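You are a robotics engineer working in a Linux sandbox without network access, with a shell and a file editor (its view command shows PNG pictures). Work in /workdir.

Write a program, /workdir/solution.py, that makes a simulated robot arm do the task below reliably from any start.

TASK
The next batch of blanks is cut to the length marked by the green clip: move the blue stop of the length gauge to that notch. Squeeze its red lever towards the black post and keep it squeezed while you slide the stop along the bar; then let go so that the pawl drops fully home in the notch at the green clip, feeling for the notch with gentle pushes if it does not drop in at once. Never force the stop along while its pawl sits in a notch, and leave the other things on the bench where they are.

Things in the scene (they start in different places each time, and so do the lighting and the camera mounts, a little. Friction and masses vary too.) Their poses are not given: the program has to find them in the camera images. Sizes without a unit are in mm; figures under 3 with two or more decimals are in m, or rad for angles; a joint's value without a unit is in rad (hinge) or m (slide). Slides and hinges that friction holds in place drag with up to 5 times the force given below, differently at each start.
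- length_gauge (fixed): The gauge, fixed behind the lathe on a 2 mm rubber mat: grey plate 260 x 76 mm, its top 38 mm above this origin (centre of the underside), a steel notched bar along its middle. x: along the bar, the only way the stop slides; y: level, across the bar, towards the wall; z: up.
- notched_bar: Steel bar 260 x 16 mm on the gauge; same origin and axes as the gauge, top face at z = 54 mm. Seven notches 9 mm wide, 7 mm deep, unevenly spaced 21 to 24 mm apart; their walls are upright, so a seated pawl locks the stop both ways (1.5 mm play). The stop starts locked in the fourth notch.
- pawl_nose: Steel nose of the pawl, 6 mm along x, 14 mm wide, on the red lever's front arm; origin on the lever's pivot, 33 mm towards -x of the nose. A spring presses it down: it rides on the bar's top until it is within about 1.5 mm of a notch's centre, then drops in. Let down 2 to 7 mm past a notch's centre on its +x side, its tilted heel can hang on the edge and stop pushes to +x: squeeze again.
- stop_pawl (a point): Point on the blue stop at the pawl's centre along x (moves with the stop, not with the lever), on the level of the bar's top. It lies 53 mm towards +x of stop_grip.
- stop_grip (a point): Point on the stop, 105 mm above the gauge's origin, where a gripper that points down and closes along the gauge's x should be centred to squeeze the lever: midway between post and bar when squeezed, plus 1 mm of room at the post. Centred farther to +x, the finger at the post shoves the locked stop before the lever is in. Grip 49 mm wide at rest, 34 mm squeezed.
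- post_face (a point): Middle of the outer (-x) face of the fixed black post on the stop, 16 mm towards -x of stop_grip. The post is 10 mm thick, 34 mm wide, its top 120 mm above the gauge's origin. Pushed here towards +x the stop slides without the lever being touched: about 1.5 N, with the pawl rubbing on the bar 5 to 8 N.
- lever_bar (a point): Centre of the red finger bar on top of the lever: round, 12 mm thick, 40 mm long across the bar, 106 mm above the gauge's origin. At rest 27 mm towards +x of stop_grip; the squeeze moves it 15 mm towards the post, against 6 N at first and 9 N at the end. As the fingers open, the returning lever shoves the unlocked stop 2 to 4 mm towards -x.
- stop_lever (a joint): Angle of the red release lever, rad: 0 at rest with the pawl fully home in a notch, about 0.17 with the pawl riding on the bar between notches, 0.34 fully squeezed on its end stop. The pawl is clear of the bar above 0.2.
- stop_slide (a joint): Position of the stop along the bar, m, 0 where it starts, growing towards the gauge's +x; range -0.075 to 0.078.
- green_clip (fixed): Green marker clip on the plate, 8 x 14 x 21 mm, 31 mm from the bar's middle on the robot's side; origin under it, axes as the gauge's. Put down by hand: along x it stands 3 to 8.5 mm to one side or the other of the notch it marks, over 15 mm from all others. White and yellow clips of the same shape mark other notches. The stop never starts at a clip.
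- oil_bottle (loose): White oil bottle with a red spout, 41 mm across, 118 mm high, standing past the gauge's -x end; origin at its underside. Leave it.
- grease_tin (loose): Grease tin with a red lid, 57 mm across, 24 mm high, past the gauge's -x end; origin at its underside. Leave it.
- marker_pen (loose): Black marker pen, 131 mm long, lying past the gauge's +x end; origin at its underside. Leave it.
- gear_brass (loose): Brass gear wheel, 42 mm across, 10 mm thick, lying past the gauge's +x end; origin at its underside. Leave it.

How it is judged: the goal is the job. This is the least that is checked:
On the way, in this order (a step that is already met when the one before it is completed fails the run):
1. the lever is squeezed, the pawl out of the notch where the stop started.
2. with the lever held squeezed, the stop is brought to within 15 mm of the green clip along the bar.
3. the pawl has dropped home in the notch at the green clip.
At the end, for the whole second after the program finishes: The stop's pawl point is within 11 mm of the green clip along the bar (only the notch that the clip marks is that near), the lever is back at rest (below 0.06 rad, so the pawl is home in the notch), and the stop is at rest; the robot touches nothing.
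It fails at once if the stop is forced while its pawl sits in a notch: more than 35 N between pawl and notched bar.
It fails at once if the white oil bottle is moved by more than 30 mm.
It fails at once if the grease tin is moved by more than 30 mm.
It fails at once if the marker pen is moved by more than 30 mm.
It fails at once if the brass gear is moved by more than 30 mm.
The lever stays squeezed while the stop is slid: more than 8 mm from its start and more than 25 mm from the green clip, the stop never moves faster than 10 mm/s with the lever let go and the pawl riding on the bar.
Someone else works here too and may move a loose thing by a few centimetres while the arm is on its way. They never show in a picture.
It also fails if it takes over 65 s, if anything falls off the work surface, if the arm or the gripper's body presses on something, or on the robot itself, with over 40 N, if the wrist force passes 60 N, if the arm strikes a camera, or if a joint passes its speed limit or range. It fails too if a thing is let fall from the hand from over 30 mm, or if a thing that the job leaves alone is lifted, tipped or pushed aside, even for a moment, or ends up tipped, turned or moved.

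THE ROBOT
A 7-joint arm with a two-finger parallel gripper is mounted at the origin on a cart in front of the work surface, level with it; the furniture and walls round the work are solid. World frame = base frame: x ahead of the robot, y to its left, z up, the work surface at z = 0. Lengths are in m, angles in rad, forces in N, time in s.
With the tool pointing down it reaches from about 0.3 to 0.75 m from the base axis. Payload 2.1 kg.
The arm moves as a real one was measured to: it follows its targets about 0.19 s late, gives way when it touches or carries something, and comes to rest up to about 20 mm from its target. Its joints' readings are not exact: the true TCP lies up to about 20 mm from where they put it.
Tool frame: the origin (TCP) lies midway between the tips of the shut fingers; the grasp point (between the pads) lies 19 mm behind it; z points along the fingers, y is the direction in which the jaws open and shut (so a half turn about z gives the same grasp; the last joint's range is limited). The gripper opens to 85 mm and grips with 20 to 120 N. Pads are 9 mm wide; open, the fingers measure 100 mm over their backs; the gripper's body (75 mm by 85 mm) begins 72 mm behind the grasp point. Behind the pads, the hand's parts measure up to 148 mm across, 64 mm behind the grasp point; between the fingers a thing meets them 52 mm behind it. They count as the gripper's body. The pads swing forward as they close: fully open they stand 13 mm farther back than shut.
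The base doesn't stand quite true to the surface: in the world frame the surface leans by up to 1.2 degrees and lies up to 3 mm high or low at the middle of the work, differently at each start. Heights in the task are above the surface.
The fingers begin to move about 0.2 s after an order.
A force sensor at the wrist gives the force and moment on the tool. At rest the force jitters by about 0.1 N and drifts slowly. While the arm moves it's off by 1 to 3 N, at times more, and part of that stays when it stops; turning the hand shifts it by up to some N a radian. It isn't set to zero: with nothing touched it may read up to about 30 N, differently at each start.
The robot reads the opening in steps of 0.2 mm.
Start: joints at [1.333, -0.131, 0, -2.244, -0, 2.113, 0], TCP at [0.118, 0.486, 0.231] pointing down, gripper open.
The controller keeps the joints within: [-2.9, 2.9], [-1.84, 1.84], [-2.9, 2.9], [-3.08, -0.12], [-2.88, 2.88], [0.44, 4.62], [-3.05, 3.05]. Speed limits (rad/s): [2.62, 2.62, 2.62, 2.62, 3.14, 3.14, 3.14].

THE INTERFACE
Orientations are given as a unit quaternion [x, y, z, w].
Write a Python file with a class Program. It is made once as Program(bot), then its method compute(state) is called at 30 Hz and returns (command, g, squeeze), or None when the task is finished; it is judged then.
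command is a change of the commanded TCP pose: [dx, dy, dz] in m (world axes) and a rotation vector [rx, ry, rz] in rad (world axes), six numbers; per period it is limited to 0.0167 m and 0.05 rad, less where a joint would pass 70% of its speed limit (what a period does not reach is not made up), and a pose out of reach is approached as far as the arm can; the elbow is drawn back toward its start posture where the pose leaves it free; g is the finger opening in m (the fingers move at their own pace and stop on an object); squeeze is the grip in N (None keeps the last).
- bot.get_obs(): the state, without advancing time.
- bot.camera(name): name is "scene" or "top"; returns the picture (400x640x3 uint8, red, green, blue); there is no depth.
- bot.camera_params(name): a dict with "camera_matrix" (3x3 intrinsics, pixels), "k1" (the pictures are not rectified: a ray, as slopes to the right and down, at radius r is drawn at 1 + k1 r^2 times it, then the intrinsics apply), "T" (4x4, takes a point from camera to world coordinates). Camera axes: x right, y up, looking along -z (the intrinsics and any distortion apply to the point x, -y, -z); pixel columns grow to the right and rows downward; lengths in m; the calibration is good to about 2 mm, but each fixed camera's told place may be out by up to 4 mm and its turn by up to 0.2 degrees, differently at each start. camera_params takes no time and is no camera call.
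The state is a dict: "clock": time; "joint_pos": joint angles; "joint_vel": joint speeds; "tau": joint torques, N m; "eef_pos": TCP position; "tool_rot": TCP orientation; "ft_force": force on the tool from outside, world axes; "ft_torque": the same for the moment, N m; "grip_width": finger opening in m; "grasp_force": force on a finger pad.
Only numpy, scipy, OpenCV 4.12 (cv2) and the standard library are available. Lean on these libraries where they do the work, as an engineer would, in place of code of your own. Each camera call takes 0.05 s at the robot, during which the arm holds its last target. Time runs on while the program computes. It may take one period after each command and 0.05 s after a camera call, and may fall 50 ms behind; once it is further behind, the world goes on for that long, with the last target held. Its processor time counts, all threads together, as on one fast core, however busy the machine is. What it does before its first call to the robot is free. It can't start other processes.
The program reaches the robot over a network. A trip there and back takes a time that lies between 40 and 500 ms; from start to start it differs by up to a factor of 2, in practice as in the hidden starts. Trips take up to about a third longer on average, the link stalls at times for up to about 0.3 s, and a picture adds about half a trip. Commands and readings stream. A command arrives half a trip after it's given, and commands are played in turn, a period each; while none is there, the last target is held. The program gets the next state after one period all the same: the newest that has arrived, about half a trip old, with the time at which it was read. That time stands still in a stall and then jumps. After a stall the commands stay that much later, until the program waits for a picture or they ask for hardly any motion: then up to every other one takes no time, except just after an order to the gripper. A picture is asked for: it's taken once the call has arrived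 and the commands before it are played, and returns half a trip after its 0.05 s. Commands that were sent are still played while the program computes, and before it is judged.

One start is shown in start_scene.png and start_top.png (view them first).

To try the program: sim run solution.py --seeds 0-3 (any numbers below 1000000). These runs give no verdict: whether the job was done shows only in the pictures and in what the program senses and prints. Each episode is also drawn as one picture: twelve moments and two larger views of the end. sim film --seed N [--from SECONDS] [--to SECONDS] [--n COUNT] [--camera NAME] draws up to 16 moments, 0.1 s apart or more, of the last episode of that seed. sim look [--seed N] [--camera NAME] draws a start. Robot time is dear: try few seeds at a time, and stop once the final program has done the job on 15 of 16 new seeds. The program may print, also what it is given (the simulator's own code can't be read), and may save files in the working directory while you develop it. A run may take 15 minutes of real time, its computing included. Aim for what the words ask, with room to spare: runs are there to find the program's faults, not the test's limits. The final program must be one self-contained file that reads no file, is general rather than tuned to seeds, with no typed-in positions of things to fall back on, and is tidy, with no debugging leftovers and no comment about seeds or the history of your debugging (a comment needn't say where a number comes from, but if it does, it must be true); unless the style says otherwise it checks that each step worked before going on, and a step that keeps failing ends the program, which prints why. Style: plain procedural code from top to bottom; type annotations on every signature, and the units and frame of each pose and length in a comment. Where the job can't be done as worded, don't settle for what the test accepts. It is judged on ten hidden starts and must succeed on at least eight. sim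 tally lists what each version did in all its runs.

View /workdir/start_scene.png

View /workdir/start_top.png

```bash
cd /workdir; ls -la; sim --help; sim run --help; sim look --help; sim film --help; nproc; python3 -c "import matplotlib; print(1)"
```

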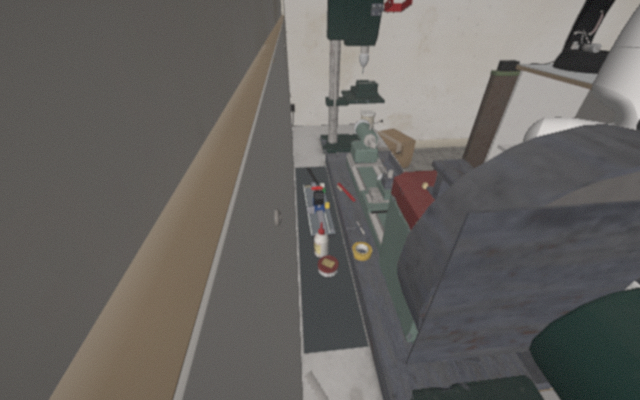

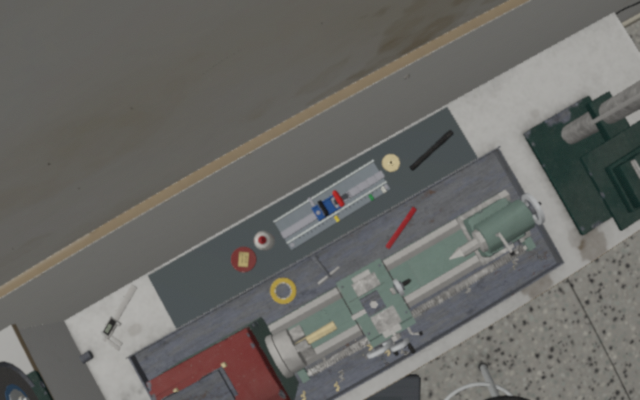

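```text
total 664
drwxr-xr-x  3 agent agent   4096 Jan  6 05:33 .
drwxr-xr-x 23 root  root    4096 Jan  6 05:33 ..
drwxr-xr-x  2 agent agent   4096 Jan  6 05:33 pics
-rw-r--r--  1 agent agent 371860 Jan  1  1970 start_scene.png
-rw-r--r--  1 agent agent 291702 Jan  1  1970 start_top.png
usage: sim [-h] {run,look,film,tally} ...

positional arguments:
  {run,look,film,tally}

options:
  -h, --help            show this help message and exit
usage: sim run [-h] [--seeds SEEDS] [--film] program

positional arguments:
  program

options:
  -h, --help     show this help message and exit
  --seeds SEEDS
  --film
usage: sim look [-h] [--seed SEED] [--camera CAMERA]

options:
  -h, --help       show this help message and exit
  --seed SEED
  --camera CAMERA
usage: sim film [-h] [--seed SEED] [--from START] [--to STOP] [--n N]
                [--camera CAMERA]

options:
  -h, --help       show this help message and exit
  --seed SEED
  --from START
  --to STOP
  --n N
  --camera CAMERA
4
Traceback (most recent call last):
  File "<string>", line 1, in <module>
    import matplotlib; print(1)
    ^^^^^^^^^^^^^^^^^
ModuleNotFoundError: No module named 'matplotlib'
```

```bash
cd /workdir; mkdir -p data; cat > grab.py <<'E'
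import numpy as np, cv2, time, pickle, os
class Program:
    def __init__(s,bot):
        s.bot=bot
        d={'obs':bot.get_obs()}
        for n in('top','scene'):
            d[n]=[bot.camera(n) for _ in range(3)]; d[n+'_p']=bot.camera_params(n)
            print(n,d[n+'_p'], bot.get_obs()['clock'])
        print(d['obs'])
        pickle.dump(d,open('/workdir/data/g_%d.pkl'%time.time_ns(),'wb'))
    def compute(s,st): return None
E
sim run grab.py --seeds 0-3; ls data pics; sim look --seed 1; sim tally
```

```text
seed 0: ran (2.18 s)
  peaks (forces smoothed over 0.04 s; joint_speed as a share of its limit): {'wrist_N': 0.05, 'joint_speed': 0.0}
  printed:
    top {'camera_matrix': array([[630.49540503,   0.        , 321.90186729],
           [  0.        , 630.49540503, 202.2705953 ],
           [  0.        ,   0.        ,   1.        ]]), 'k1': -0.22398076334156977, 'T': array([[ 0.00409636,  0.99666542, -0.08149397,  0.52400417],
           [-0.99994872,  0.00332776, -0.00956493,  0.11761298],
           [-0.00926184,  0.08152898,  0.99662794,  1.40421127],
           [ 0.        ,  0.        ,  0.        ,  1.        ]])} 0.4083
    scene {'camera_matrix': array([[267.20510219,   0.        , 321.6666651 ],
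           [  0.        , 267.20510219, 195.96563769],
           [  0.        ,   0.        ,   1.        ]]), 'k1': -0.002279139023707943, 'T': array([[-0.9229433 ,  0.20750725, -0.3242166 ,  0.3290298 ],
           [-0.3841799 , -0.54931559,  0.74206347,  0.72165766],
           [-0.02411368,  0.80944001,  0.58670726,  0.58258011],
           [ 0.        ,  0.        ,  0.        ,  1.        ]])} 0.8417
    {'clock': 0.0, 'joint_pos': array([ 1.33299817e+00, -1.28481173e-01,  3.78011455e-06, -2.24318908e+00,
           -4.02895112e-08,  2.11272205e+00,  3.75732357e-06]), 'joint_vel': array([-2.67933306e-03, -1.14163621e-03, -2.34942316e-03, -6.68905543e-05,
            1.15952707e-03,  4.31769817e-03,  2.35500307e-04]), 'tau': array([ -0.08371638, -27.2146646 ,  -0.20604151,  23.10337373,
             0.67320057,   2.36157891,  -0.08309337]), 'eef_pos': array([0.11778385, 0.48594626, 0.23024529]), 'tool_rot': array([ 7.85990487e-01,  6.18237792e-01, -7.80268863e-04,  6.14072110e-04]), 'ft_force': array([ 2.75944207,  4.96080907, -8.28748497]), 'ft_torque': array([ 0.13400416, -0.16888264, -0.05846688]), 'grasp_force': 0.0, 'grip_width': 0.085355}
seed 1: ran (1.97 s)
  peaks (forces smoothed over 0.04 s; joint_speed as a share of its limit): {'wrist_N': 0.05, 'joint_speed': 0.0}
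  printed:
    top {'camera_matrix': array([[630.49540503,   0.        , 321.90186729],
           [  0.        , 630.49540503, 202.2705953 ],
           [  0.        ,   0.        ,   1.        ]]), 'k1': -0.22398076334156977, 'T': array([[-0.01923692,  0.998992  , -0.04055767,  0.54893838],
           [-0.99978098, -0.01888602,  0.00901751,  0.12333085],
           [ 0.00824244,  0.04072226,  0.99913651,  1.39974666],
           [ 0.        ,  0.        ,  0.        ,  1.        ]])} 0.3167
    scene {'camera_matrix': array([[267.20510219,   0.        , 321.6666651 ],
           [  0.        , 267.20510219, 195.96563769],
           [  0.        ,   0.        ,   1.        ]]), 'k1': -0.002279139023707943, 'T': array([[-0.90053381,  0.26571744, -0.34414109,  0.35373098],
           [-0.43461455, -0.52791519,  0.72966825,  0.74653962],
           [ 0.01220827,  0.80665966,  0.59089014,  0.58128548],
           [ 0.        ,  0.        ,  0.        ,  1.        ]])} 0.65
    {'clock': 0.0, 'joint_pos': array([ 1.33300046e+00, -1.28453303e-01,  5.01956994e-07, -2.24318649e+00,
            5.73287286e-07,  2.11273043e+00, -8.68842713e-07]), 'joint_vel': array([-0.00225349, -0.00014675,  0.0026988 ,  0.00227974,  0.001614  ,
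            0.00184092,  0.00104312]), 'tau': array([ -0.43765166, -26.79410516,  -0.59989612,  23.23638185,
             0.67594512,   2.39779348,  -0.08365415]), 'eef_pos': array([0.11778433, 0.48594691, 0.23023328]), 'tool_rot': array([ 7.85989444e-01,  6.18239105e-01, -7.87203761e-04,  6.18921995e-04]), 'ft_force': array([ 0.64402889, -4.97372328, -2.14363529]), 'ft_torque': array([-0.05456916,  0.00630087, -0.04963387]), 'grasp_force': 0.0, 'grip_width': 0.085355}
seed 2: ran (2.0 s)
  peaks (forces smoothed over 0.04 s; joint_speed as a share of its limit): {'wrist_N': 0.03, 'joint_speed': 0.0}
  printed:
    top {'camera_matrix': array([[630.49540503,   0.        , 321.90186729],
           [  0.        , 630.49540503, 202.2705953 ],
           [  0.        ,   0.        ,   1.        ]]), 'k1': -0.22398076334156977, 'T': array([[-0.02903158,  0.99624658, -0.08154707,  0.50527277],
           [-0.99940599, -0.03044538, -0.01614739,  0.09546199],
           [-0.01856951,  0.08102985,  0.99653868,  1.42399798],
           [ 0.        ,  0.        ,  0.        ,  1.        ]])} 0.325
    scene {'camera_matrix': array([[267.20510219,   0.        , 321.6666651 ],
           [  0.        , 267.20510219, 195.96563769],
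           [  0.        ,   0.        ,   1.        ]]), 'k1': -0.002279139023707943, 'T': array([[-0.90690997,  0.24690632, -0.3413965 ,  0.32273984],
           [-0.4212815 , -0.54298802,  0.72641992,  0.71805033],
           [-0.00601654,  0.8026215 ,  0.59645832,  0.59037017],
           [ 0.        ,  0.        ,  0.        ,  1.        ]])} 0.675
    {'clock': 0.0, 'joint_pos': array([ 1.33300380e+00, -1.28484830e-01,  2.02383778e-06, -2.24319011e+00,
           -1.89441363e-06,  2.11272780e+00,  5.52199896e-07]), 'joint_vel': array([ 0.00149526,  0.00115077,  0.00149625, -0.00205877,  0.00091734,
            0.00105562,  0.00070022]), 'tau': array([ 1.76844245e-03, -2.73079186e+01, -1.14538752e-01,  2.30727769e+01,
            6.74509377e-01,  2.35388475e+00, -8.72339893e-02]), 'eef_pos': array([0.11778271, 0.48594824, 0.23024715]), 'tool_rot': array([ 7.85988002e-01,  6.18240959e-01, -7.76553334e-04,  6.12016722e-04]), 'ft_force': array([-0.20938145, -1.69432563, -7.17714745]), 'ft_torque': array([ 0.0517696 ,  0.10701672, -0.0282768 ]), 'grasp_force': 0.0, 'grip_width': 0.085355}
seed 3: refused: no start without overlap: the arm at home: gripper body/arm wrist3 and bench_grinder (bench_grinder_c14) overlap by 3.89 mm
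4 run; prints shown for 3 of 4 runs
data:
g_1799213636906205629.pkl
g_1799213637065762948.pkl
g_1799213637869708206.pkl

pics:
picture: /workdir/pics/look_1.png
version 1, grab.py: 3 runs, on seeds 0-2; peak wrist force 0 N, highest fall 0 mm, largest shift of a thing to be left alone 0 mm
The program as it stands hasn't run.
```

```bash
cd /workdir; cat > view.py <<'E'
import pickle,glob,cv2,numpy as np
fs=sorted(glob.glob('data/g_*.pkl'))
rows=[]
for f in fs:
    d=pickle.load(open(f,'rb'))
    t=np.mean(d['top'],0).astype(np.uint8); s=np.mean(d['scene'],0).astype(np.uint8)
    print(np.std(np.array(d['top'],float),0).mean())
    rows.append(np.hstack([cv2.resize(t[130:280,240:430],None,fx=4,fy=4,interpolation=cv2.INTER_CUBIC),cv2.resize(s[160:260,280:370],None,fx=6,fy=6,interpolation=cv2.INTER_CUBIC)]))
cv2.imwrite('v.png',np.vstack(rows)[:,:,::-1])
E
python3 view.py
```

View /workdir/v.png

View /workdir/pics/look_1.png

```text
0.38861849458219894
0.38270441338600875
0.37690059954169647
```

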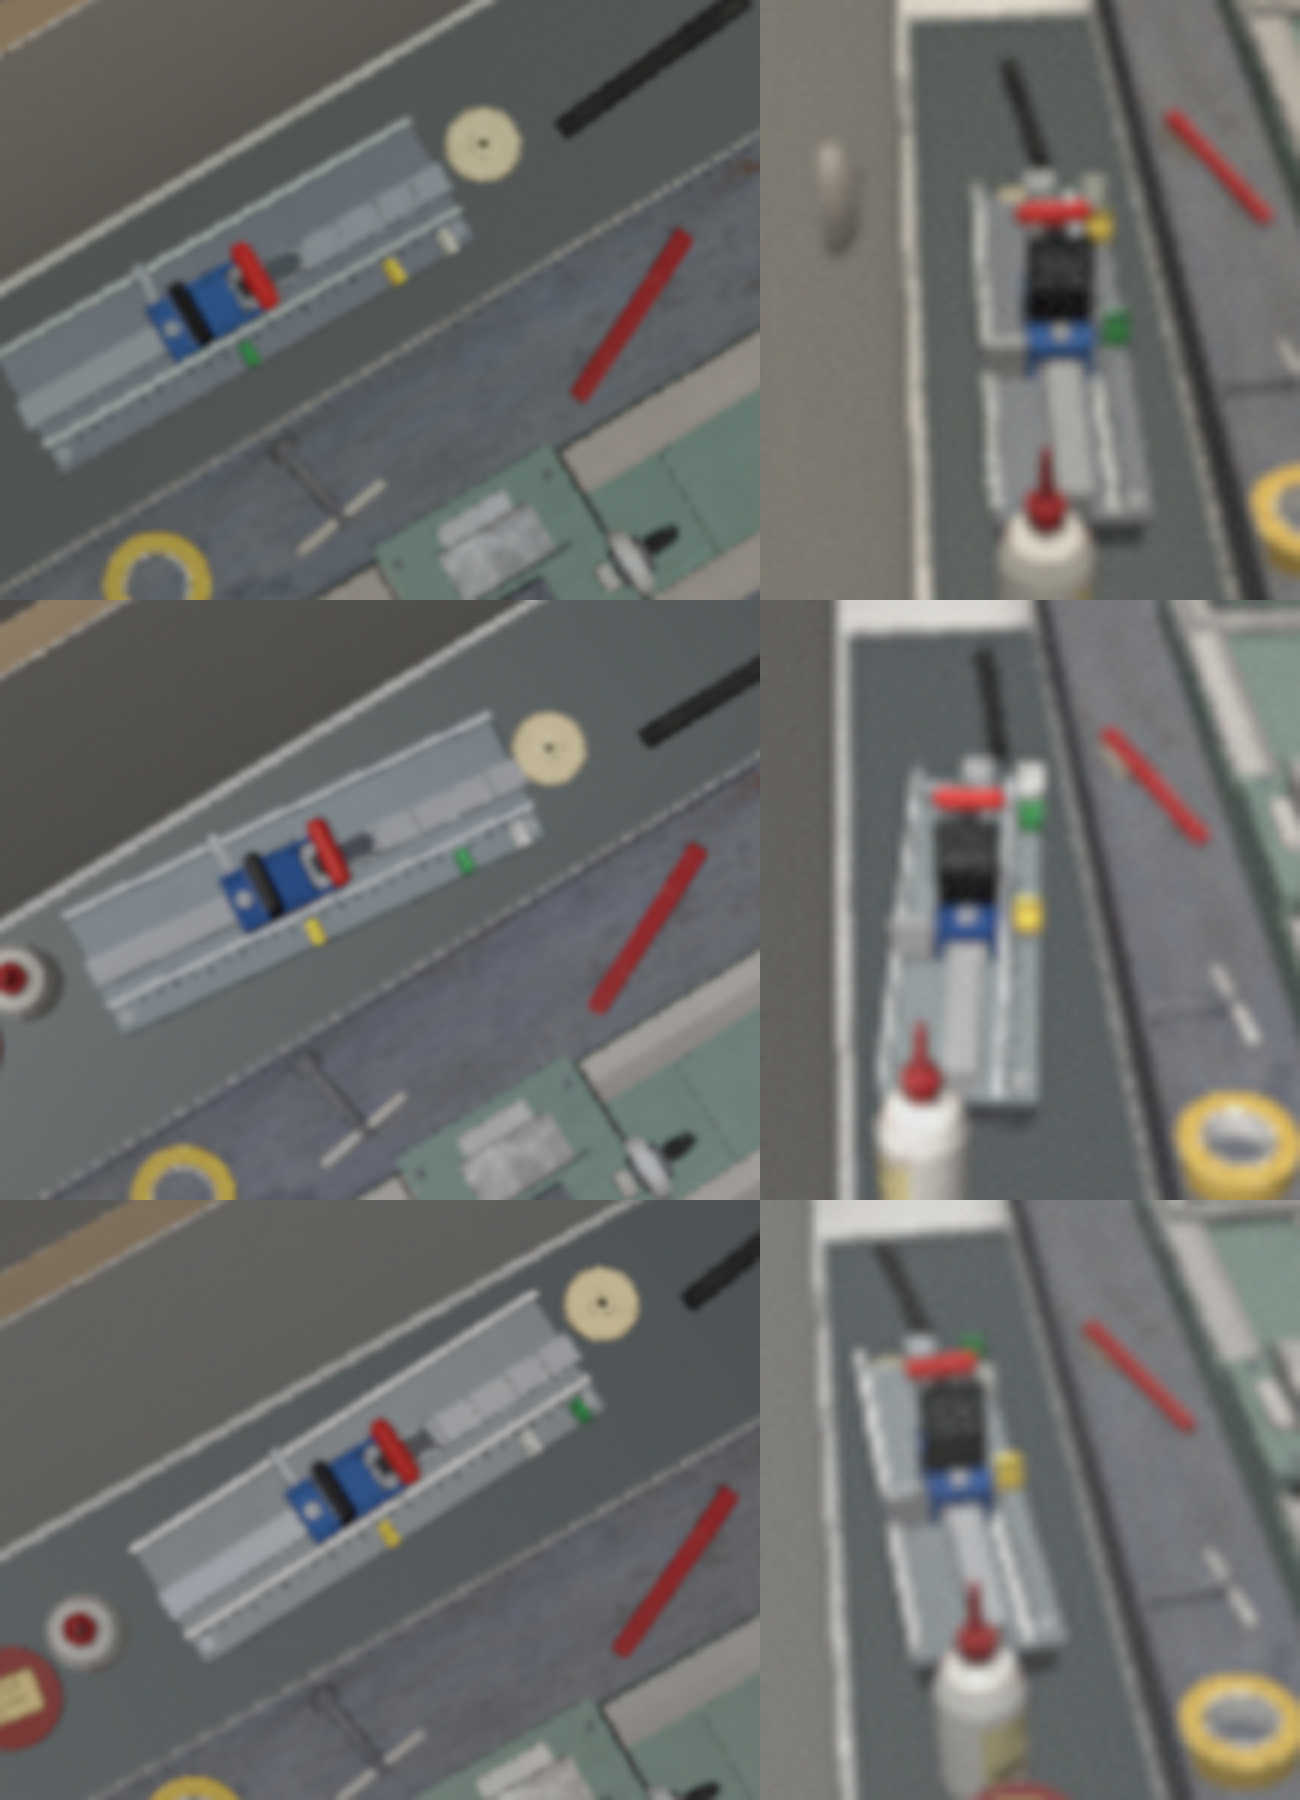

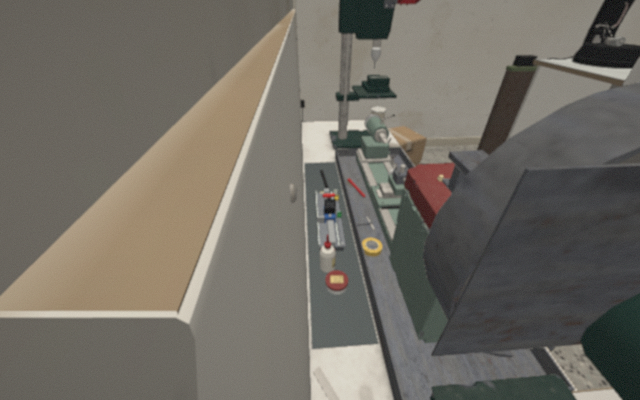

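```bash
cd /workdir; cat > geo.py <<'E'
import pickle,glob,cv2,numpy as np
def proj(p,P):
    P=np.atleast_2d(P); T=p['T']; c=(P-T[:3,3])@T[:3,:3]
    x=c[:,0]/-c[:,2]; y=c[:,1]/c[:,2]; f=1+p['k1']*(x*x+y*y); K=p['camera_matrix']
    return np.stack([K[0,0]*x*f+K[0,2],K[1,1]*y*f+K[1,2]],1)
def ray(p,uv):
    n=cv2.undistortPointsIter(np.array(uv,float).reshape(-1,1,2),p['camera_matrix'],np.array([p['k1'],0,0,0]),None,None,(3,50,1e-9)).reshape(-1,2)
    return np.c_[n[:,0],-n[:,1],-np.ones(len(n))]@p['T'][:3,:3].T
def onz(p,uv,z):
    r=ray(p,uv); o=p['T'][:3,3]; return o+r*((z-o[2])/r[:,2])[:,None]
def load(): return [pickle.load(open(f,'rb')) for f in sorted(glob.glob('data/g_*.pkl'))]
E
python3 -c "
from geo import *
D=load()
for d in D: print(d['top_p']['T'][:3,3])
d=D[0]
for n in('top','scene'): cv2.imwrite(n+'.png',cv2.resize(d[n][0],None,fx=2.5,fy=2.5,interpolation=cv2.INTER_CUBIC)[:,:,::-1])
"; ls pics; sim look --seed 1 --camera xx
```

View /workdir/top.png

View /workdir/scene.png

```text
[0.54893838 0.12333085 1.39974666]
[0.50527277 0.09546199 1.42399798]
[0.52400417 0.11761298 1.40421127]
look_1.png
refused: cameras: scene, top
```

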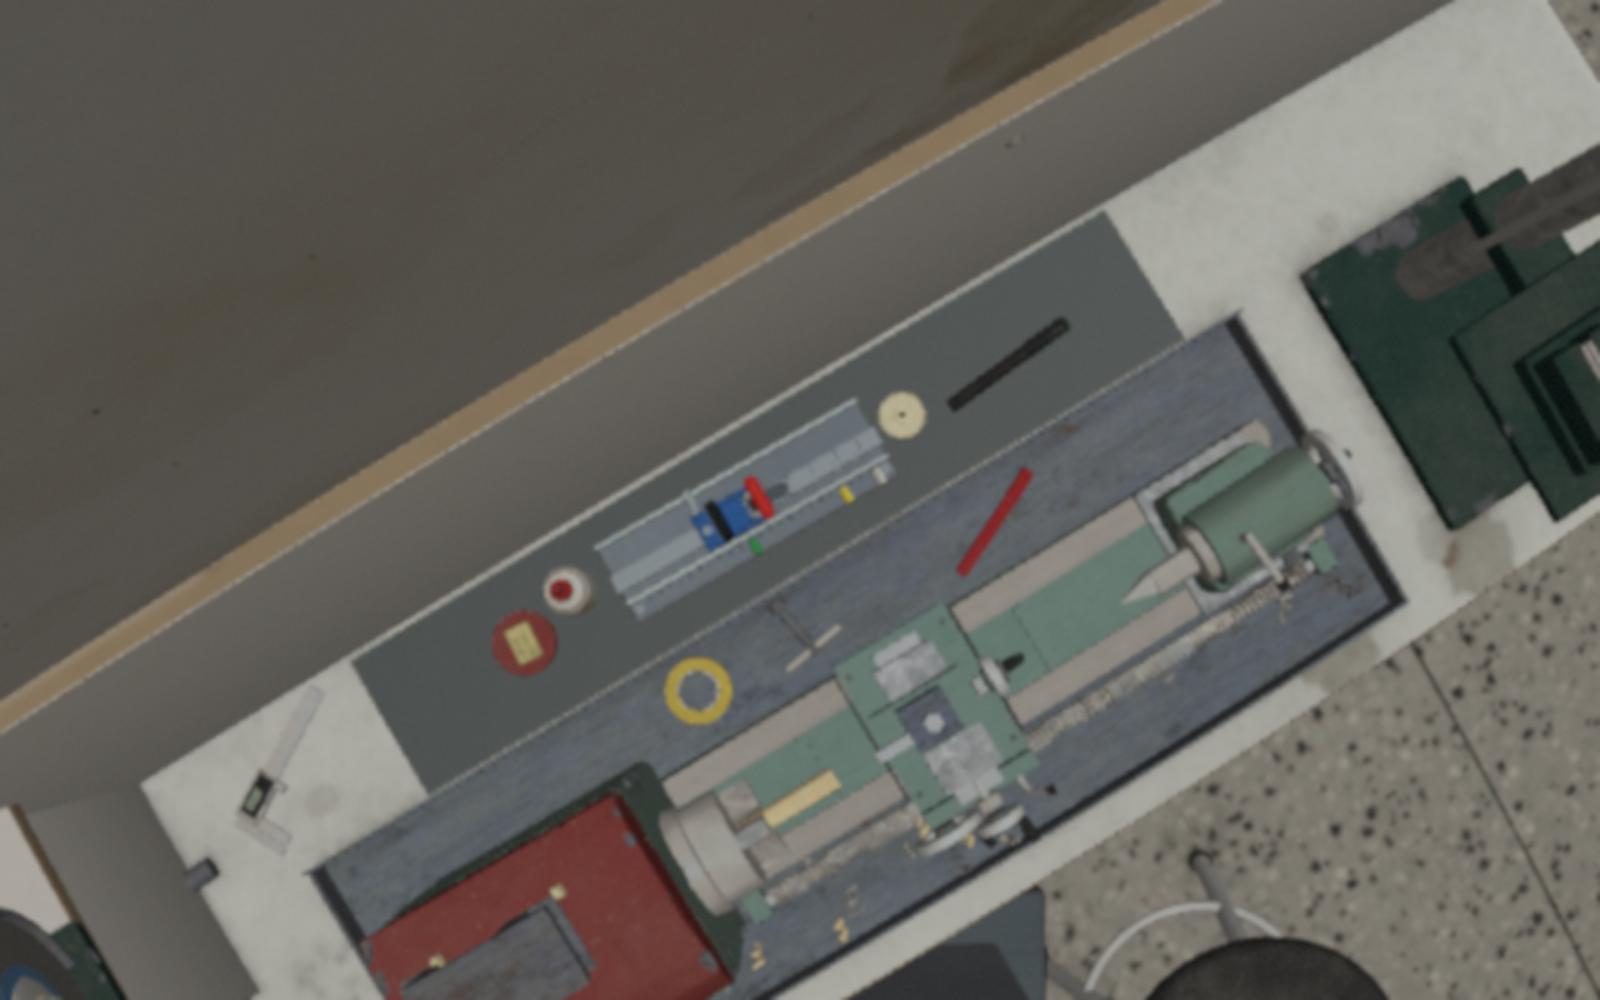

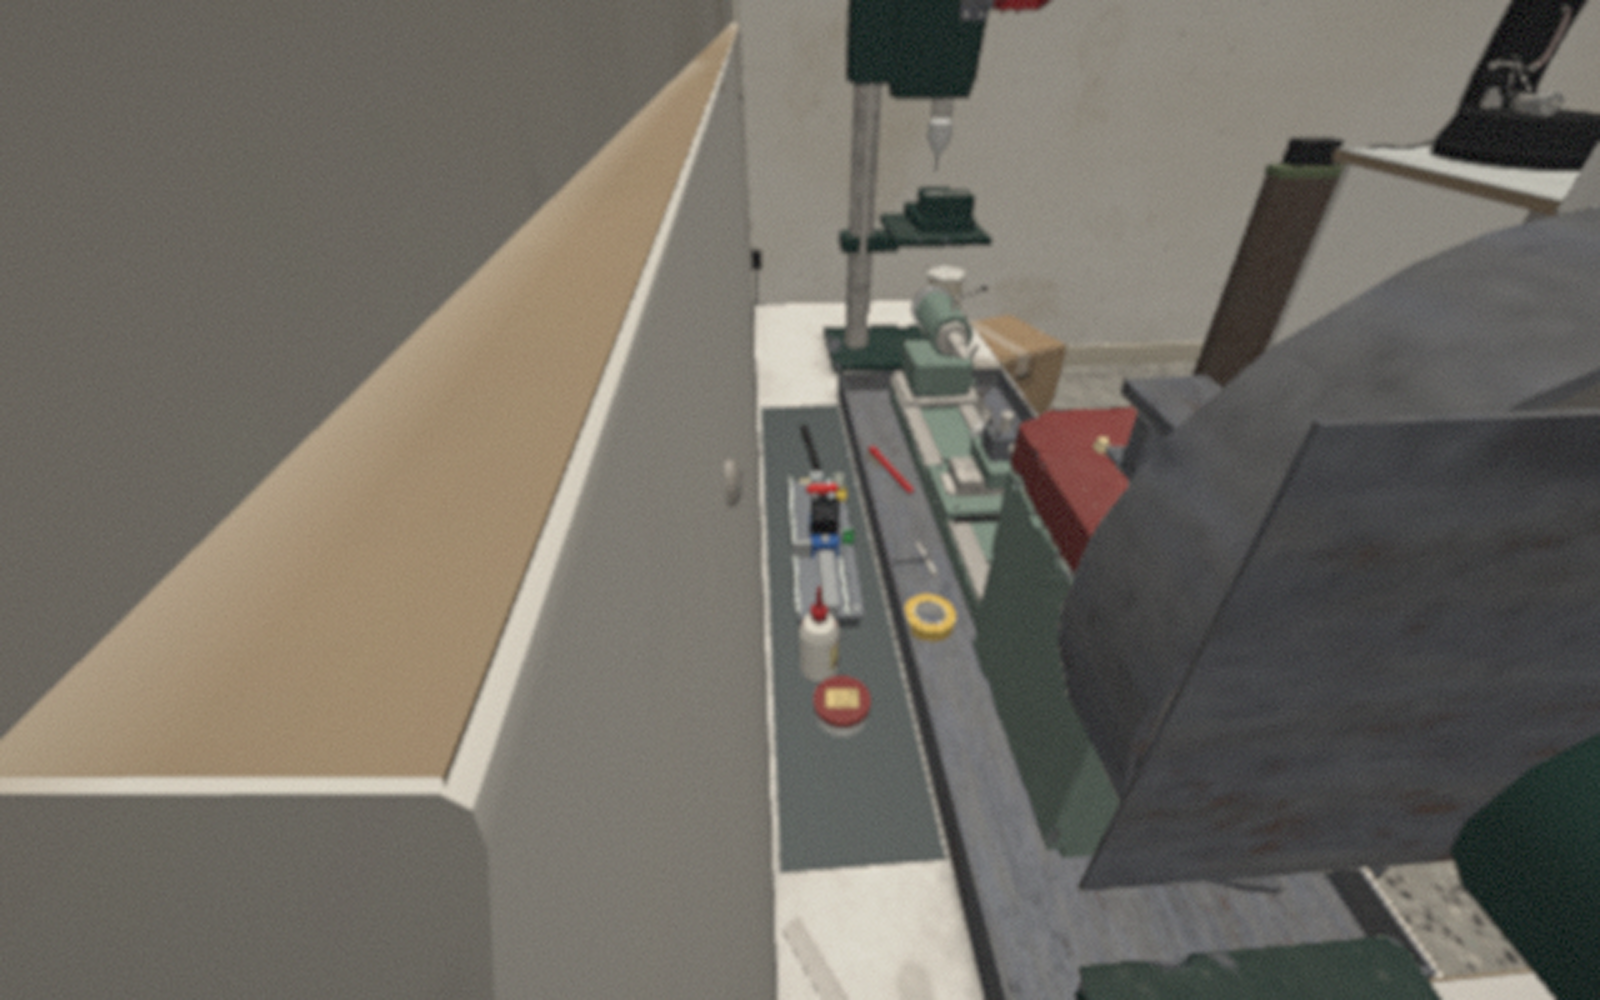

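```bash
cd /workdir; cat > tri.py <<'E'
from geo import *
np.set_printoptions(precision=3,suppress=True)
d=load()[0]; pt,ps=d['top_p'],d['scene_p']
def c(u): return (np.array(u)+.5)/2.5-.5
def tri(a,b):
    r1=ray(pt,c(a))[0]; r2=ray(ps,c(b))[0]; o1=pt['T'][:3,3]; o2=ps['T'][:3,3]
    t=np.linalg.lstsq(np.c_[r1,-r2],o2-o1,rcond=None)[0]
    return (o1+t[0]*r1+o2+t[1]*r2)/2, np.linalg.norm(o1+t[0]*r1-o2-t[1]*r2).round(4)
for n,a,b in [('red1',(615,795),(1020,428)),('grey',(555,900),(1125,385)),('brass',(557,890),(1102,443)),('lever',(759,497),(822,489)),('green',(756,546),(848,537)),('toolpost',(933,722),(1003,415)),('tail',(1195,550),(955,335)),('mat',(1105,212),(763,408)),('mat2',(353,662),(782,870)),('tape',(698,690),(930,612))]:
    print(n,*tri(a,b))
E=onz(pt,c([(145,783),(800,390),(1450,3)]),0); print(E)
u=E[2]-E[0]; u/=np.linalg.norm(u); n=np.array([-u[1],u[0],0]); print(u,n,E@n)
print('lever',tri((759,497),(822,489))[0]@n)
for uv in [(0,732),(800,228),(1220,3)]:
    r=ray(pt,c(uv))[0];o=pt['T'][:3,3]; print(o+r*(E[1]@n-o@n)/(r@n))
for uv in [(475,805),(737,30),(731,480)]:
    r=ray(ps,c(uv))[0];o=ps['T'][:3,3]; print(o+r*(E[1]@n-o@n)/(r@n), o@n)
E
python3 tri.py
```

```text
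red1 [0.396 0.25  0.305] 0.0017
grey [0.334 0.284 0.374] 0.0017
brass [0.334 0.289 0.33 ] 0.0031
lever [0.611 0.15  0.109] 0.0025
green [0.572 0.155 0.051] 0.0028
toolpost [0.434 0.018 0.189] 0.0085
tail [ 0.557 -0.192  0.186] 0.0034
mat [ 0.871 -0.169 -0.005] 0.0001
mat2 [0.475 0.52  0.009] 0.0027
tape [0.448 0.208 0.028] 0.003
[[ 0.361  0.728  0.   ]
 [ 0.71   0.114  0.   ]
 [ 1.084 -0.525  0.   ]]
[ 0.5   -0.866  0.   ] [0.866 0.5   0.   ] [0.676 0.672 0.676]
lever 0.6042297527691273
[0.473 0.524 0.658]
[0.708 0.117 0.677]
[ 0.833 -0.1    0.64 ]
[0.342 0.751 0.599] 0.6794737496308969
[-0.063  1.452  0.605] 0.6794737496308969
[0.272 0.872 0.687] 0.6794737496308969
```

```bash
cd /workdir; cat >> tri.py <<'E'
def plane(p,a,b):
    r=ray(p,c([a,b])); m=np.cross(*r); m/=np.linalg.norm(m); return m,m@p['T'][:3,3]
m1,d1=plane(pt,(0,732),(1220,3)); m2,d2=plane(ps,(475,805),(737,30))
for s in(-.3,.15,.5):
    P=np.linalg.solve(np.array([m1,m2,u]),[d1,d2,s]); print(P,P@n)
print(tri((1013,143),(731,480)))
E
python3 tri.py | tail -4
```

```text
[0.448 0.605 0.556] 0.6902351417743533
[0.671 0.214 0.558] 0.6880033911814813
[ 0.844 -0.09   0.559] 0.6862675851648032
(array([ 0.949, -0.119, -0.15 ]), np.float64(0.0572))
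```

```bash
cd /workdir; cat >> tri.py <<'E'
print('--')
for uv,z in [((360,945),.305),((730,985),.305),((615,795),.305),((403,985),.374),((310,875),.03),((10,915),.5),((10,915),.4),((70,925),.25),((70,925),.35)]:
    P=onz(pt,c([uv]),z)[0]; print(uv,P,'u',(P@u).round(3),'n',(P@n).round(3))
for uv in [(1065,640),(1085,885),(1315,425),(1600,210),(1455,840),(1600,1000),(1085,970)]:
    r=ray(ps,c(uv))[0];r/=np.linalg.norm(r);o=ps['T'][:3,3]
    print(uv,[(np.array([(o+t*r)@u,(o+t*r)@n,(o+t*r)[2]])) for t in(.15,.25,.35)])
def fk(q):
    a=[0,0,0,.0825,-.0825,0,.088];d=[.333,0,.316,0,.384,0,.107];al=np.pi/2*np.array([0,-1,1,1,-1,1,1]);T=np.eye(4)
    for i in range(7):
        ca,sa,cq,sq=np.cos(al[i]),np.sin(al[i]),np.cos(q[i]),np.sin(q[i])
        T=T@np.array([[cq,-sq,0,a[i]],[sq*ca,cq*ca,-sa,-sa*d[i]],[sq*sa,cq*sa,ca,ca*d[i]],[0,0,0,1]])
    return T
print(fk(d['obs']['joint_pos']),d['obs']['eef_pos'])
E
python3 tri.py | sed -n '/^--/,$p'; sim film --seed 0 --n 2; ls pics
```

```text
--
(360, 945) [0.287 0.437 0.305] u -0.235 n 0.467
(730, 985) [0.258 0.173 0.305] u -0.021 n 0.31
(615, 795) [0.395 0.25  0.305] u -0.019 n 0.467
(403, 985) [0.276 0.389 0.374] u -0.199 n 0.433
(310, 875) [0.284 0.559 0.03 ] u -0.343 n 0.525
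(10, 915) [0.343 0.61  0.5  ] u -0.356 n 0.602
(10, 915) [0.32  0.664 0.4  ] u -0.415 n 0.609
(70, 925) [0.281 0.691 0.25 ] u -0.458 n 0.589
(70, 925) [0.304 0.642 0.35 ] u -0.404 n 0.584
(1065, 640) [array([-0.382,  0.618,  0.476]), array([-0.323,  0.577,  0.406]), array([-0.264,  0.537,  0.337])]
(1085, 885) [array([-0.418,  0.623,  0.452]), array([-0.384,  0.585,  0.366]), array([-0.35 ,  0.548,  0.28 ])]
(1315, 425) [array([-0.374,  0.581,  0.522]), array([-0.31 ,  0.515,  0.482]), array([-0.246,  0.449,  0.442])]
(1600, 210) [array([-0.38 ,  0.561,  0.559]), array([-0.32 ,  0.482,  0.545]), array([-0.261,  0.404,  0.53 ])]
(1455, 840) [array([-0.427,  0.577,  0.481]), array([-0.399,  0.508,  0.413]), array([-0.371,  0.44 ,  0.346])]
(1600, 1000) [array([-0.447,  0.573,  0.478]), array([-0.432,  0.502,  0.409]), array([-0.417,  0.431,  0.341])]
(1085, 970) [array([-0.43 ,  0.626,  0.447]), array([-0.403,  0.591,  0.357]), array([-0.376,  0.555,  0.268])]
[[ 0.236  0.972 -0.     0.118]
 [ 0.972 -0.236 -0.002  0.486]
 [-0.002 -0.    -1.     0.422]
 [ 0.     0.     0.     1.   ]] [0.118 0.486 0.23 ]
picture: /workdir/pics/part_0_0.png
look_1.png
part_0_0.png
```

View /workdir/pics/part_0_0.png

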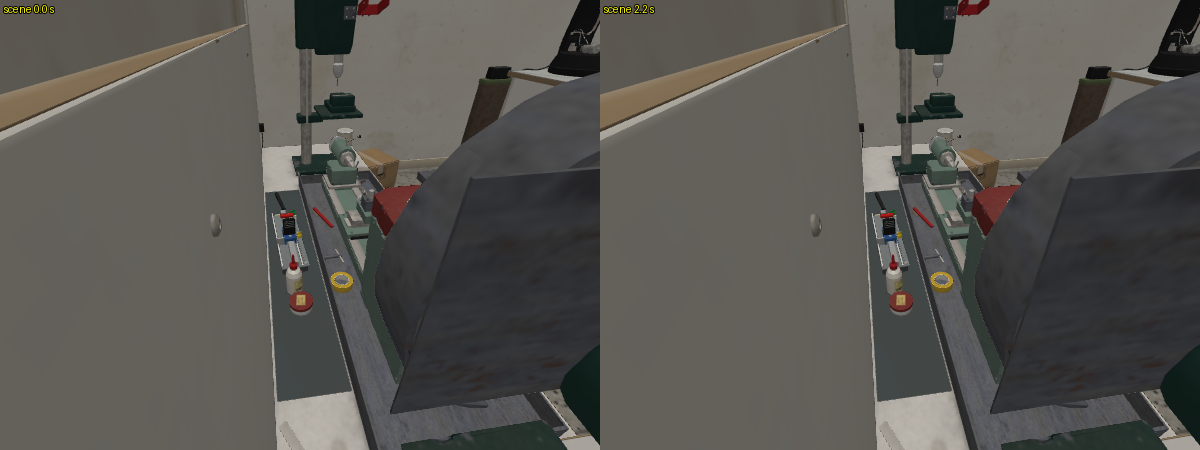

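```bash
cd /workdir; cat > base.py <<'E'
import numpy as np, cv2, pickle, time
from scipy.spatial.transform import Rotation
UP=np.array([0,0,1.])
def project(p,P):
    P=np.asarray(P); T=p['T']; c=(P-T[:3,3])@T[:3,:3]
    x=c[...,0]/-c[...,2]; y=c[...,1]/c[...,2]; f=1+p['k1']*(x*x+y*y); K=p['camera_matrix']
    return np.stack([K[0,0]*x*f+K[0,2],K[1,1]*y*f+K[1,2]],-1)
def ray(p,uv):
    n=cv2.undistortPoints(np.array(uv,float).reshape(-1,1,2),p['camera_matrix'],np.array([p['k1'],0,0,0])).ravel()
    r=p['T'][:3,:3]@[n[0],-n[1],-1]; return r/np.linalg.norm(r)
def onz(p,uv,z):
    r=ray(p,uv); o=p['T'][:3,3]; return o+r*((z-o[2])/r[2])
def patch(img,p,o,a,b,sa,sb):
    uv=project(p,o+sa[None,:,None]*a+sb[:,None,None]*b).astype(np.float32)
    return cv2.remap(img,uv,None,cv2.INTER_LINEAR)
def chroma(img,c):
    f=img.astype(np.float32); return (f[...,c]-np.delete(f,c,2).max(2))/(f[...,c]+20)
def blobs(score,th,amin):
    n,lab,st,_=cv2.connectedComponentsWithStats((score>th).astype(np.uint8))
    out=[]
    for i in range(1,n):
        if st[i,4]>=amin:
            v,u=np.nonzero(lab==i); w=score[v,u]-th*.7
            out.append((np.array([u@w,v@w])/w.sum(),st[i,4]))
    return out
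def find(img,p):
    B=[(onz(p,c,.075),a) for c,a in blobs(chroma(img,2),.25,15)]
    Rr=[(onz(p,c,.108),a) for c,a in blobs(chroma(img,0),.35,40)]
    G=[(onz(p,c,.056),a) for c,a in blobs(chroma(img,1),.2,8)]
    blue,lever=min(((b,r) for b,_ in B for r,_ in Rr),key=lambda t:np.linalg.norm((t[0]-t[1])[:2]))
    d=lever-blue; a0=np.arctan2(d[1],d[0]); g=img.astype(np.float32).mean(2)
    angs=a0+np.radians(np.arange(-20,20,.2)); sc=[]
    o=np.r_[lever[:2],.048]
    for a in angs:
        x=np.array([np.cos(a),np.sin(a),0]); y=np.cross(UP,x)
        pr=patch(g,p,o,x,y,np.arange(-.135,.10,.002),np.arange(-.046,.046,.001)).mean(1)
        sc.append((np.diff(pr)**2).sum())
    a=angs[np.argmax(sc)]; x=np.array([np.cos(a),np.sin(a),0]); y=np.cross(UP,x)
    G=[g for g,_ in G if abs((g-lever)@y+.031)<.012 and abs((g-lever)@x-.026)<.095]
    return lever,x,y,G,np.degrees([a0,a])
E
cat > t1.py <<'E'
from base import *
import geo
np.set_printoptions(precision=4,suppress=True)
rows=[]
for d in geo.load():
    img=d['top'][0];p=d['top_p'];t=time.time()
    l,x,y,G,a=find(img,p); print(l,a,[((g-l)@x-.026,(g-l)@y) for g in G],time.time()-t)
    im=patch(np.mean(d['top'],0).astype(np.uint8),p,np.r_[l[:2],.056],x,y,np.arange(-.17,.13,.00025),np.arange(.05,-.05,-.00025))
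    for k in range(-17,13): cv2.line(im,((k+17)*40,0),((k+17)*40,30 if k==0 else 10),(255,255,0),1)
    rows.append(im)
cv2.imwrite('v.png',np.vstack(rows)[:,:,::-1])
E
python3 t1.py
```

View /workdir/v.png

```text
[0.6097 0.1498 0.108 ] [-59.1837 -61.3837] [(np.float64(-0.048722537758197904), np.float64(-0.03230231987162901))] 0.2554514408111572
[0.6331 0.1166 0.108 ] [-65.3041 -66.3041] [(np.float64(0.040070572563645754), np.float64(-0.031187881520656498))] 0.19632911682128906
[0.6501 0.0961 0.108 ] [-56.8836 -57.0836] [(np.float64(0.07345194443436458), np.float64(-0.031190066027056075))] 0.19292569160461426
```

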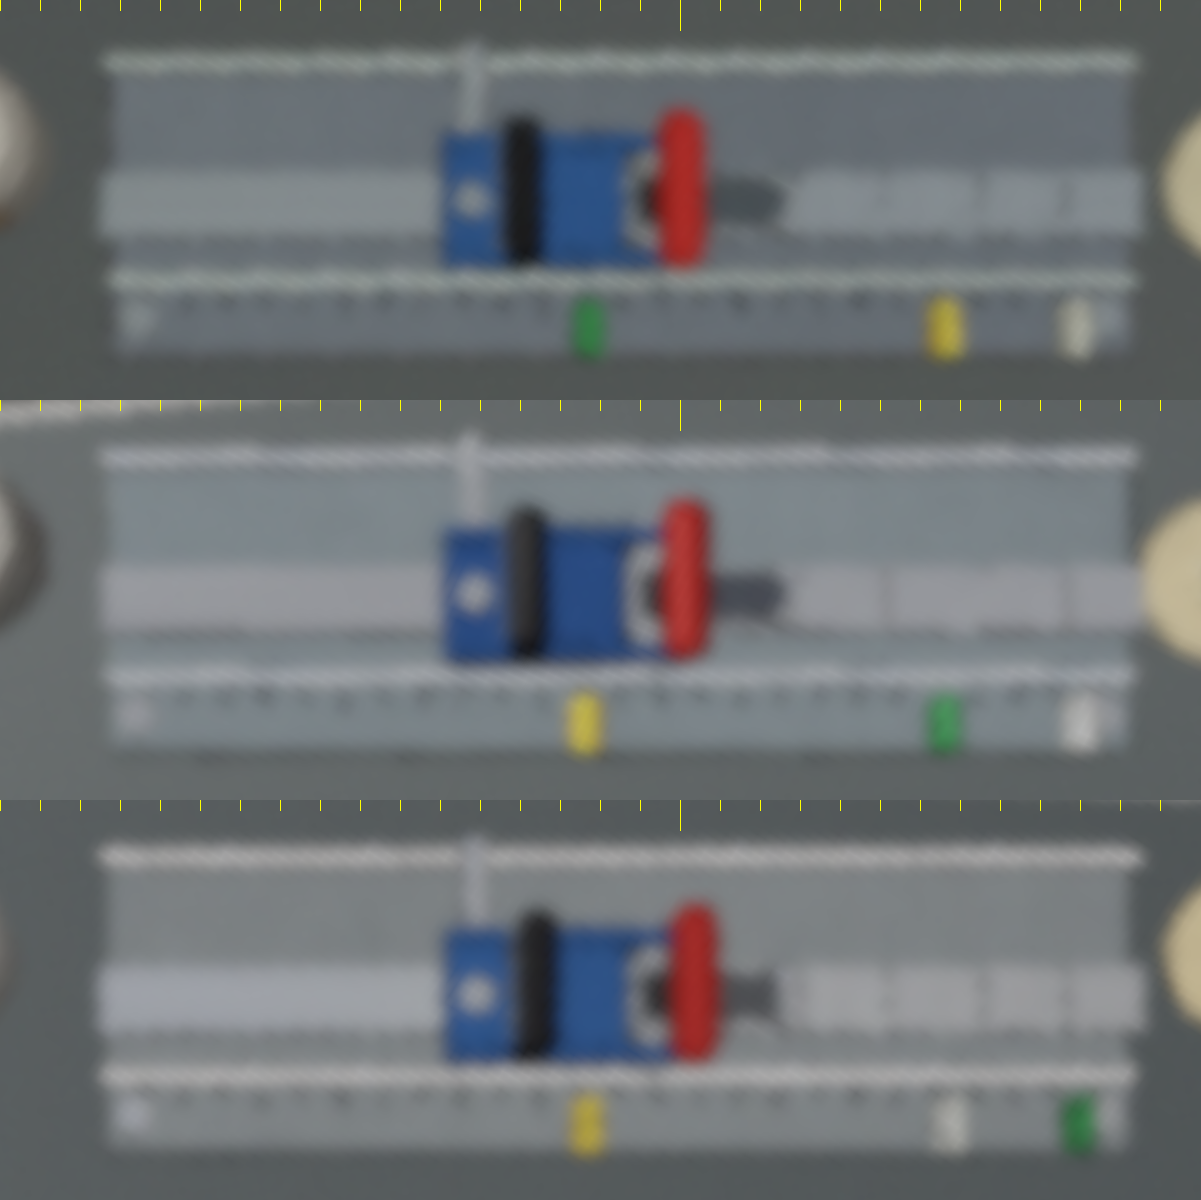

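```bash
cd /workdir; cat > exp1.py <<'E'
exec(open('/workdir/base.py').read())
class Program:
    def __init__(s,bot):
        s.bot=bot; s.st=bot.get_obs(); s.p=s.st['eef_pos'].copy(); s.R=Rotation.from_quat(s.st['tool_rot']); s.g=.085
        s.log=[]; s.pics=[]; s.gen=s.run(); s.tag=''
    def compute(s,st):
        s.st=st; s.log.append(dict(st,cp=s.p.copy(),cR=s.R.as_quat(),g=s.g,tag=s.tag))
        c=next(s.gen,None)
        if c is None:
            pickle.dump(dict(log=s.log,pics=s.pics,cams=s.cams,gauge=s.gauge),open('/workdir/data/e1_%.4f.pkl'%s.cams['top']['T'][0,3],'wb')); return None
        return c,s.g,20.
    def step(s,p,R):
        c=np.r_[p-s.p,(R*s.R.inv()).as_rotvec()]; s.p=p; s.R=R; return c
    def move(s,p,R,T):
        p0,R0=s.p,s.R; rv=(R*R0.inv()).as_rotvec(); n=int(T*30)
        for i in range(1,n+1):
            f=(1-np.cos(np.pi*i/n))/2
            yield s.step(p0+f*(p-p0),Rotation.from_rotvec(f*rv)*R0)
    def wait(s,T):
        for i in range(int(T*30)): yield np.zeros(6)
    def snap(s):
        s.pics.append(dict(top=s.bot.camera('top'),scene=s.bot.camera('scene'),st=s.bot.get_obs()))
        print(s.st['clock'],s.st['eef_pos']-s.p,(Rotation.from_quat(s.st['tool_rot'])*s.R.inv()).as_rotvec(),s.st['ft_force'])
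    def run(s):
        np.set_printoptions(precision=4,suppress=True)
        s.cams={n:s.bot.camera_params(n) for n in('top','scene')}
        s.snap(); l,x,y,G,a=find(s.pics[0]['top'],s.cams['top']); s.gauge=(l,x,y,G)
        def rot(t): return Rotation.from_rotvec(x*np.radians(t))*Rotation.from_matrix(np.c_[y,x,-UP])
        yield from s.move(s.p-.04*y+.02*x+.03*UP,s.R,.7)
        yield from s.move(np.r_[s.p[:2],.45],s.R,1.3)
        h=l-.02*x; 
        yield from s.move(np.r_[(h-.08*y)[:2],.44],rot(15),2.5)
        yield from s.move(h+.07*UP-.01*y,rot(15),2)
        yield from s.wait(1.5); s.snap()
        s.g=0; yield from s.wait(1.5); s.snap()
        yield from s.move(s.p,rot(35),1.2)
        yield from s.wait(1.5); s.snap()
        s.g=.085; yield from s.wait(1.5); s.snap()
        yield from s.move(s.p,rot(15),1.2)
        s.tag='slow'
        yield from s.move(s.p+.03*x,s.R,3); yield from s.wait(1); s.snap()
        yield from s.move(s.p-.03*x,s.R,3); yield from s.wait(1); s.snap()
E
sim run exp1.py --seeds 0-1; ls pics data
```

```text
seed 0: ran (26.47 s, 0.1 s of it while the program computed)
  peaks (forces smoothed over 0.04 s; joint_speed as a share of its limit): {'wrist_N': 1.13, 'joint_speed': 0.36}
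  printed:
    0.0 [0. 0. 0.] [0. 0. 0.] [ 2.7594  4.9608 -8.2875]
    8.3583 [-0.004   0.001  -0.0042] [ 0.0045  0.0212 -0.0087] [ 6.6842  2.0504 -6.5473]
    10.15 [-0.0038  0.0013 -0.0046] [ 0.0072  0.0205 -0.0013] [ 6.6065  2.1851 -6.5394]
    13.1833 [ 0.0036  0.0025 -0.007 ] [0.0101 0.0226 0.0023] [ 6.1851  2.195  -4.8014]
    14.9833 [ 0.0036  0.0025 -0.0069] [0.0102 0.0225 0.0023] [ 6.0292  2.076  -4.7505]
    20.475 [-0.0026  0.0008 -0.0022] [ 0.0064 -0.0131 -0.0182] [ 6.9304  2.6873 -6.2988]
    24.85 [ 0.0075 -0.0008 -0.0049] [ 0.0084 -0.0059  0.0138] [ 6.4146  2.4239 -6.9919]
seed 1: ran (25.89 s, 0.12 s of it while the program computed)
  peaks (forces smoothed over 0.04 s; joint_speed as a share of its limit): {'wrist_N': 1.08, 'joint_speed': 0.43}
  printed:
    0.0 [0. 0. 0.] [0. 0. 0.] [ 0.644  -4.9737 -2.1436]
    8.325 [-0.0043 -0.0011 -0.0035] [-0.0069  0.0191 -0.0092] [-3.2085 -5.9649 -2.503 ]
    10.05 [-0.0044 -0.0002 -0.0037] [-0.0014  0.0201 -0.0092] [-3.5194 -5.7977 -2.4806]
    12.975 [ 0.003   0.0031 -0.0072] [0.0071 0.0225 0.0007] [-3.6227 -6.7107 -4.5981]
    14.7 [ 0.003   0.0031 -0.0072] [0.0072 0.0225 0.0006] [-3.5701 -6.3893 -4.426 ]
    20.125 [-0.0027  0.0002 -0.002 ] [ 0.0062 -0.0141 -0.0169] [-3.5461 -6.3693 -2.9908]
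    24.35 [ 0.0053 -0.0008 -0.002 ] [ 0.0081 -0.0121  0.0131] [-3.2368 -5.9085 -2.5774]
seed 0 drawn, picture: /workdir/pics/film_6_0.png
seed 1 drawn, picture: /workdir/pics/film_6_1.png
2 run
data:
e1_0.5240.pkl
e1_0.5489.pkl
g_1799213636906205629.pkl
g_1799213637065762948.pkl
g_1799213637869708206.pkl

pics:
film_6_0.png
film_6_1.png
look_1.png
part_0_0.png
```

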